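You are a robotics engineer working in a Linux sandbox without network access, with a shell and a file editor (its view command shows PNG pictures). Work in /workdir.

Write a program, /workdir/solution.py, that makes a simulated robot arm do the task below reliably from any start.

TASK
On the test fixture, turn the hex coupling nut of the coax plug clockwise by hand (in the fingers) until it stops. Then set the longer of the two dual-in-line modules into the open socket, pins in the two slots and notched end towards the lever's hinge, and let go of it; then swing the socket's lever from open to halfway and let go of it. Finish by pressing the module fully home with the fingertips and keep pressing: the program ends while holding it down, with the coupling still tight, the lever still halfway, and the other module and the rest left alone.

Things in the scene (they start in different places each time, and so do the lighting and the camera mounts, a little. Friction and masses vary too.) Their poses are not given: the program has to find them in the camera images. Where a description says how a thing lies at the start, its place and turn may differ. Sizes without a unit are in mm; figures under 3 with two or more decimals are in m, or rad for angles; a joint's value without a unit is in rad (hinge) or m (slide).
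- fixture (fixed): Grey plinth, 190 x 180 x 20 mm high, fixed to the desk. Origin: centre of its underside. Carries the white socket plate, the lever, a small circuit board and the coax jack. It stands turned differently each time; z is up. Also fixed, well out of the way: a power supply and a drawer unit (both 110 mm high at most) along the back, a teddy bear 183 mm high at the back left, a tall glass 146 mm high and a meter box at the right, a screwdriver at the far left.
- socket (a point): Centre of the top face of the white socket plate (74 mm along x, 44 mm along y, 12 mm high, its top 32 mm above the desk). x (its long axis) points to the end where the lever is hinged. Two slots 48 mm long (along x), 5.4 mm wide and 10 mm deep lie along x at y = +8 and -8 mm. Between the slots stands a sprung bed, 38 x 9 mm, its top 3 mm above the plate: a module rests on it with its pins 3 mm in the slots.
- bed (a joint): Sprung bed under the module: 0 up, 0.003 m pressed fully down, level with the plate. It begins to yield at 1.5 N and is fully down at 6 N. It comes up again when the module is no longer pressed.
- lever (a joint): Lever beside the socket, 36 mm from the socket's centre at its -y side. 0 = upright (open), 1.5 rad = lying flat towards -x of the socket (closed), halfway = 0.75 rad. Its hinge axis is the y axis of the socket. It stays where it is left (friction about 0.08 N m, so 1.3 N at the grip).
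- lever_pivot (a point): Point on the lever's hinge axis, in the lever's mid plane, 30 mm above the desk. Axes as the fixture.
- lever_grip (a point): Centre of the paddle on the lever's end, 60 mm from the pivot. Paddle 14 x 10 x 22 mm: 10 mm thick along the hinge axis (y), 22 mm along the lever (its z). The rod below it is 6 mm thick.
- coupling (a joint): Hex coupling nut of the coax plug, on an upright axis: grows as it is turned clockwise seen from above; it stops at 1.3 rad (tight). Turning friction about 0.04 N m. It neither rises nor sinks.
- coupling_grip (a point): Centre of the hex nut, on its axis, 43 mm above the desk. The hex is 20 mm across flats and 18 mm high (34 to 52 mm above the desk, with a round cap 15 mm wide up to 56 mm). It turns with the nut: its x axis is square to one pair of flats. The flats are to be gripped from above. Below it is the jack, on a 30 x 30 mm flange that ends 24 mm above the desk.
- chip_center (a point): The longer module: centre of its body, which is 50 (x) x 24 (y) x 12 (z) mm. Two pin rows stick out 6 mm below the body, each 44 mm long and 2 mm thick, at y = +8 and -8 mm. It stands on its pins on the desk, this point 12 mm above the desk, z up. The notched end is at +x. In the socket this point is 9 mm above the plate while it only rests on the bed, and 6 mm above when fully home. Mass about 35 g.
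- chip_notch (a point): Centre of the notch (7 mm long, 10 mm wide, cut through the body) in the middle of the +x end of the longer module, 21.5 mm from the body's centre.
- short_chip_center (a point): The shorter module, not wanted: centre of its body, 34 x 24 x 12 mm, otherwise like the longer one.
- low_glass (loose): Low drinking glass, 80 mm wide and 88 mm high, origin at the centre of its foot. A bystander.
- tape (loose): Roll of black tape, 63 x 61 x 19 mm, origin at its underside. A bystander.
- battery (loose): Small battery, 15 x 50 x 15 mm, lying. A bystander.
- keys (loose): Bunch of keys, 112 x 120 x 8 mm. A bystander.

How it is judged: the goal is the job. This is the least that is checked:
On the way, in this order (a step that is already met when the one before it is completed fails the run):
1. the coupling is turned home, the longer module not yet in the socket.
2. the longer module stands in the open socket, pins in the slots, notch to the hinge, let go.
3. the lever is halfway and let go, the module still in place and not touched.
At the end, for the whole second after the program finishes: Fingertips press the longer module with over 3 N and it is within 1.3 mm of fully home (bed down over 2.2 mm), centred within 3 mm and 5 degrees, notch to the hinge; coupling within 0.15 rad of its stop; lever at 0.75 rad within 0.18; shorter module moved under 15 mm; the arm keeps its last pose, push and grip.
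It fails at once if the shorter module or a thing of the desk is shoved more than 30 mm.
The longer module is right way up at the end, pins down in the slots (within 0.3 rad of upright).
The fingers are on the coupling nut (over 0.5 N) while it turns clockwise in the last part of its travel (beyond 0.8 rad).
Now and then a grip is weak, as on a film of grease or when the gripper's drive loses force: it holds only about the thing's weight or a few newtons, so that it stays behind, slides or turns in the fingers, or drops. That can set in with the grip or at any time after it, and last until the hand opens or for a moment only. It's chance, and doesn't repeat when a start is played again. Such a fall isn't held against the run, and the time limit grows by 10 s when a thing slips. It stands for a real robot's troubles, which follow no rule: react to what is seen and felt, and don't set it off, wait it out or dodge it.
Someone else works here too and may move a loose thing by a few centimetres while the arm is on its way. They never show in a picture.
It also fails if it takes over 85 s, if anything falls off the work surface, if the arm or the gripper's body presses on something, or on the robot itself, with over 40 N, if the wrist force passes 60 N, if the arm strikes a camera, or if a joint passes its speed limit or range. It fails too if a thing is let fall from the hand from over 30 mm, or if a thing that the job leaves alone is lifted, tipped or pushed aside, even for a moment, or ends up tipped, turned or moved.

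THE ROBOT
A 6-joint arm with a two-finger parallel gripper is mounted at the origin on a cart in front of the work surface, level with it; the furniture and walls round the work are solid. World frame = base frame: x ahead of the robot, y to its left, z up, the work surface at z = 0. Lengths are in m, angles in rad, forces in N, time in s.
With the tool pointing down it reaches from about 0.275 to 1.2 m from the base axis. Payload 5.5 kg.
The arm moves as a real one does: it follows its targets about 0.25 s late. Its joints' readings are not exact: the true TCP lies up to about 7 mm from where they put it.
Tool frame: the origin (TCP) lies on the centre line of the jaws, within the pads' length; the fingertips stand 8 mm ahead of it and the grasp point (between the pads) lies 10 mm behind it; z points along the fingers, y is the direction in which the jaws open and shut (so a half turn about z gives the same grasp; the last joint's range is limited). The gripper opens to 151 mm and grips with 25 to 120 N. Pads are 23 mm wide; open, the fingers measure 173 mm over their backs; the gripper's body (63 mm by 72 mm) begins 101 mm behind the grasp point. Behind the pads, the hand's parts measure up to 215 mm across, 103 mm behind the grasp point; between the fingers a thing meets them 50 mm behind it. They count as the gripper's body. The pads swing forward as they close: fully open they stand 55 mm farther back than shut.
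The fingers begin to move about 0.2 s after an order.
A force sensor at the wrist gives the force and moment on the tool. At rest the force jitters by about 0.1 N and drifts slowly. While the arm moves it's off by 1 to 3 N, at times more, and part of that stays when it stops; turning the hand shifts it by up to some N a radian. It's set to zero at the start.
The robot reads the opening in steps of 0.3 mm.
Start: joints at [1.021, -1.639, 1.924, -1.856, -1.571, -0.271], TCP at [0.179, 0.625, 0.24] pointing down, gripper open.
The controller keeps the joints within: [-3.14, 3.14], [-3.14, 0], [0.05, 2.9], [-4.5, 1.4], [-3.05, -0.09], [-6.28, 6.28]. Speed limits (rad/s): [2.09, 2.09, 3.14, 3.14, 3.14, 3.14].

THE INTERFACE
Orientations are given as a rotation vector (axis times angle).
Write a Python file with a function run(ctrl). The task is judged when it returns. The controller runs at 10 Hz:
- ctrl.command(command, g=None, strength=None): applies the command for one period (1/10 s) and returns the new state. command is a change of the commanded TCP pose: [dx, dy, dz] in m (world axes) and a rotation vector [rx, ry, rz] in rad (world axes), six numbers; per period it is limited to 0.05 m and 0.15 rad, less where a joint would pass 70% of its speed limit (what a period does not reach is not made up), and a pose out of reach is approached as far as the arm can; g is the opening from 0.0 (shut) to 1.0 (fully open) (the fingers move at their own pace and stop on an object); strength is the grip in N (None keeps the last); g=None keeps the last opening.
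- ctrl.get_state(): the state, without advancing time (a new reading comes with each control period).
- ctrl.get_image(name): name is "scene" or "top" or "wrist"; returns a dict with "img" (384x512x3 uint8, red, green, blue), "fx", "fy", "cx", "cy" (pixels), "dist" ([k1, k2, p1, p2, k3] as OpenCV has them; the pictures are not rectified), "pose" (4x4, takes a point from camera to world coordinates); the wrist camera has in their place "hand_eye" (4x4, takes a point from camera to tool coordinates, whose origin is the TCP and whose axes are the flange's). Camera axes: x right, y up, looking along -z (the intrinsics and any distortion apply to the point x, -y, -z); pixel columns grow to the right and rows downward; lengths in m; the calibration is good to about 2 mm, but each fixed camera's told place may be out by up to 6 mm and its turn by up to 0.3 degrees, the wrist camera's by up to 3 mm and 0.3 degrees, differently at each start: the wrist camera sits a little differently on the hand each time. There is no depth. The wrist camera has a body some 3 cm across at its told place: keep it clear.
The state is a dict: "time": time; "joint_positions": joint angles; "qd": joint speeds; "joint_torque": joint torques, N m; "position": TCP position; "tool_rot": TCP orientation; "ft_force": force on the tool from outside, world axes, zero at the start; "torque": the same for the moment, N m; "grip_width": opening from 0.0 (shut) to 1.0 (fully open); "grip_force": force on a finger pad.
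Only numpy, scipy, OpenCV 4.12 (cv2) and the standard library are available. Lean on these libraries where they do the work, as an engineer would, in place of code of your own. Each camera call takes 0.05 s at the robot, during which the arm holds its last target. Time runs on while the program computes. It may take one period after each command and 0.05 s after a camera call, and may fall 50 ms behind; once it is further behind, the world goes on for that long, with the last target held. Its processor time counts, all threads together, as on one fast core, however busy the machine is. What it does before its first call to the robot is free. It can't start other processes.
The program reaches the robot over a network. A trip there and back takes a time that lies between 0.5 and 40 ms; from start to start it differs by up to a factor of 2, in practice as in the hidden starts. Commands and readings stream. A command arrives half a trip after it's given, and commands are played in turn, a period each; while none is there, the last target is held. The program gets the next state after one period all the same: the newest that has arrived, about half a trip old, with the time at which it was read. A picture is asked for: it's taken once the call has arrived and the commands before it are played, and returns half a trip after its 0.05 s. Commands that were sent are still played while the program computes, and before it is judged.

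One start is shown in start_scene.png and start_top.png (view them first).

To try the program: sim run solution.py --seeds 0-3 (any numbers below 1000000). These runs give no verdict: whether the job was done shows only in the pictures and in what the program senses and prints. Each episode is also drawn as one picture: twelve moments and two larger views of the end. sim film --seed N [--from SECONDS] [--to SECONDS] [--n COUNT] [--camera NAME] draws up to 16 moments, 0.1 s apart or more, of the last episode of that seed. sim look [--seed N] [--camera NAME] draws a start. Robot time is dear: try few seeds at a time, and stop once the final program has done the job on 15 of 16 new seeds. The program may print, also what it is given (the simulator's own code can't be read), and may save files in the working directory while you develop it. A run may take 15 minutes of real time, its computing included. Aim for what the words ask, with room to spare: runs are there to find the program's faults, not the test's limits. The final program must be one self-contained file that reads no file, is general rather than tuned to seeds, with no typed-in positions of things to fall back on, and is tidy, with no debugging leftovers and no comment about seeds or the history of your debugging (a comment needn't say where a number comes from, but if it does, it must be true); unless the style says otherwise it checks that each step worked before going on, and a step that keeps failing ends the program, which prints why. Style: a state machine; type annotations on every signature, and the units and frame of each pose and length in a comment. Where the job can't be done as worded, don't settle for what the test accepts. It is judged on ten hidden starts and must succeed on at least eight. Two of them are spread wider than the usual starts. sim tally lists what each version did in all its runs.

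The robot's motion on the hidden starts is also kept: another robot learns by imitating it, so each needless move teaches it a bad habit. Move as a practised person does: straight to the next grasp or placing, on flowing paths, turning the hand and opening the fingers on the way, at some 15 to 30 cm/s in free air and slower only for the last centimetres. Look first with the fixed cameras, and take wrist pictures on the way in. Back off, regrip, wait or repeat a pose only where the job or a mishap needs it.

View /workdir/start_scene.png

View /workdir/start_top.png

```bash
cd /workdir; ls -la; sim --help; sim run --help; sim look --help; sim film --help; nproc; python3 -V; python3 -c "import matplotlib; print(1)"
```

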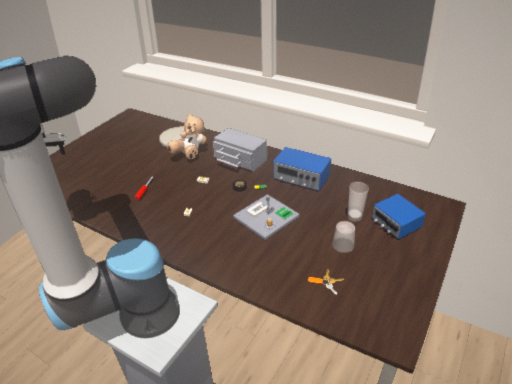

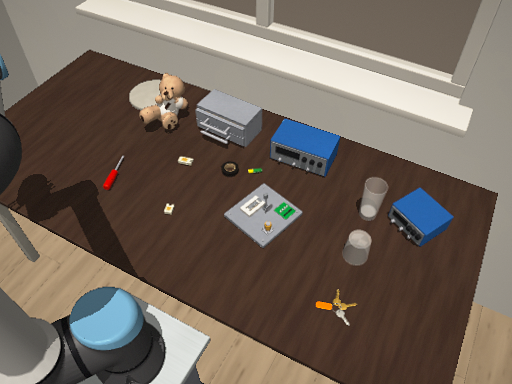

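```text
total 560
drwxr-xr-x  3 agent agent   4096 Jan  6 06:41 .
drwxr-xr-x 23 root  root    4096 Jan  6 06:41 ..
drwxr-xr-x  2 agent agent   4096 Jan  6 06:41 pics
-rw-r--r--  1 agent agent 283871 Jan  1  1970 start_scene.png
-rw-r--r--  1 agent agent 272075 Jan  1  1970 start_top.png
usage: sim [-h] {run,look,film,tally} ...

positional arguments:
  {run,look,film,tally}

options:
  -h, --help            show this help message and exit
usage: sim run [-h] [--seeds SEEDS] [--film] program

positional arguments:
  program

options:
  -h, --help     show this help message and exit
  --seeds SEEDS
  --film
usage: sim look [-h] [--seed SEED] [--camera CAMERA]

options:
  -h, --help       show this help message and exit
  --seed SEED
  --camera CAMERA
usage: sim film [-h] [--seed SEED] [--from START] [--to STOP] [--n N]
                [--camera CAMERA]

options:
  -h, --help       show this help message and exit
  --seed SEED
  --from START
  --to STOP
  --n N
  --camera CAMERA
4
Python 3.13.15
Traceback (most recent call last):
  File "<string>", line 1, in <module>
    import matplotlib; print(1)
    ^^^^^^^^^^^^^^^^^
ModuleNotFoundError: No module named 'matplotlib'
```

```bash
cd /workdir; mkdir -p data; cat > probe.py <<'E'
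import numpy as np, cv2, pickle, time
def run(ctrl):
    s=ctrl.get_state(); print(s)
    d={n:ctrl.get_image(n) for n in ("scene","top","wrist")}
    for n in d: print(n,{k:v for k,v in d[n].items() if k!='img'})
    d['s']=s
    pickle.dump(d,open('data/p_%d.pkl'%(time.time()*10),'wb'))
E
sim run probe.py --seeds 0; ls data pics; python3 -c "import cv2,scipy;print(cv2.__version__,scipy.__version__)"
for i in 1 2 3 ; do sim look --seed $i --camera top; done; sim look --seed 0 --camera wrist
```

```text
seed 0: ran (1.49 s)
  peaks (forces smoothed over 0.04 s; joint_speed as a share of its limit): {'wrist_N': 0.03, 'joint_speed': 0.0}
  printed:
    {'time': 0.0, 'joint_positions': array([ 1.02098643, -1.63870737,  1.92422585, -1.85629479, -1.57079993,
           -0.27103525]), 'qd': array([ 5.55748543e-04, -3.69147127e-04, -1.06930247e-03, -7.57954993e-04,
           -9.96076483e-04, -8.97162356e-05]), 'joint_torque': array([ 1.97405895e-02, -4.06571745e+01, -4.70586822e+01, -4.53141163e+00,
           -5.73556967e-03,  9.90878784e-03]), 'position': array([0.17889075, 0.62489836, 0.2399976 ]), 'tool_rot': array([ 2.50852695e+00,  1.89125086e+00, -2.71849986e-05]), 'ft_force': array([0., 0., 0.]), 'torque': array([-3.72108151e-05, -5.23568056e-04,  3.16711762e-04]), 'grip_force': 0.0, 'grip_width': 0.9990716180371354}
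    scene {'fx': 436.4227656446443, 'fy': 436.4227656446443, 'cx': 257.24537035528476, 'cy': 195.24251406872935, 'dist': array([-0.14044404,  0.        ,  0.        ,  0.        ,  0.        ]), 'pose': array([[ 0.4985035 ,  0.55441735, -0.66642003, -0.54940504],
           [-0.86648345,  0.29519495, -0.40257468, -0.76495107],
           [-0.02647056,  0.77812682,  0.62754918,  1.12484832],
           [ 0.        ,  0.        ,  0.        ,  1.        ]])}
    top {'fx': 446.5334966494921, 'fy': 446.5334966494921, 'cx': 260.73781737555635, 'cy': 192.2350111747222, 'dist': array([-0.0731928,  0.       ,  0.       ,  0.       ,  0.       ]), 'pose': array([[ 0.4745387 ,  0.6875205 , -0.54966225, -0.18287461],
           [-0.88022819,  0.37303396, -0.29333258, -0.47826475],
           [ 0.00337052,  0.62302586,  0.78219397,  1.18334499],
           [ 0.        ,  0.        ,  0.        ,  1.        ]])}
    wrist {'fx': 368.33232523851956, 'fy': 368.33232523851956, 'cx': 257.7863079220577, 'cy': 192.56685024842727, 'dist': array([0.03679372, 0.        , 0.        , 0.        , 0.        ]), 'hand_eye': array([[-8.86700050e-04,  9.38106231e-01,  3.46346522e-01,
             9.50523963e-02],
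           [ 9.99999599e-01,  7.87280115e-04,  4.27743036e-04,
            -1.57882294e-02],
           [ 1.28596677e-04,  3.46346762e-01, -9.38106552e-01,
            -2.14546689e-01],
           [ 0.00000000e+00,  0.00000000e+00,  0.00000000e+00,
             1.00000000e+00]])}
1 run
data:
p_17992176884.pkl

pics:
4.12.0 1.16.1
picture: /workdir/pics/look_1.png
picture: /workdir/pics/look_2.png
picture: /workdir/pics/look_3.png
picture: /workdir/pics/look_4.png
```

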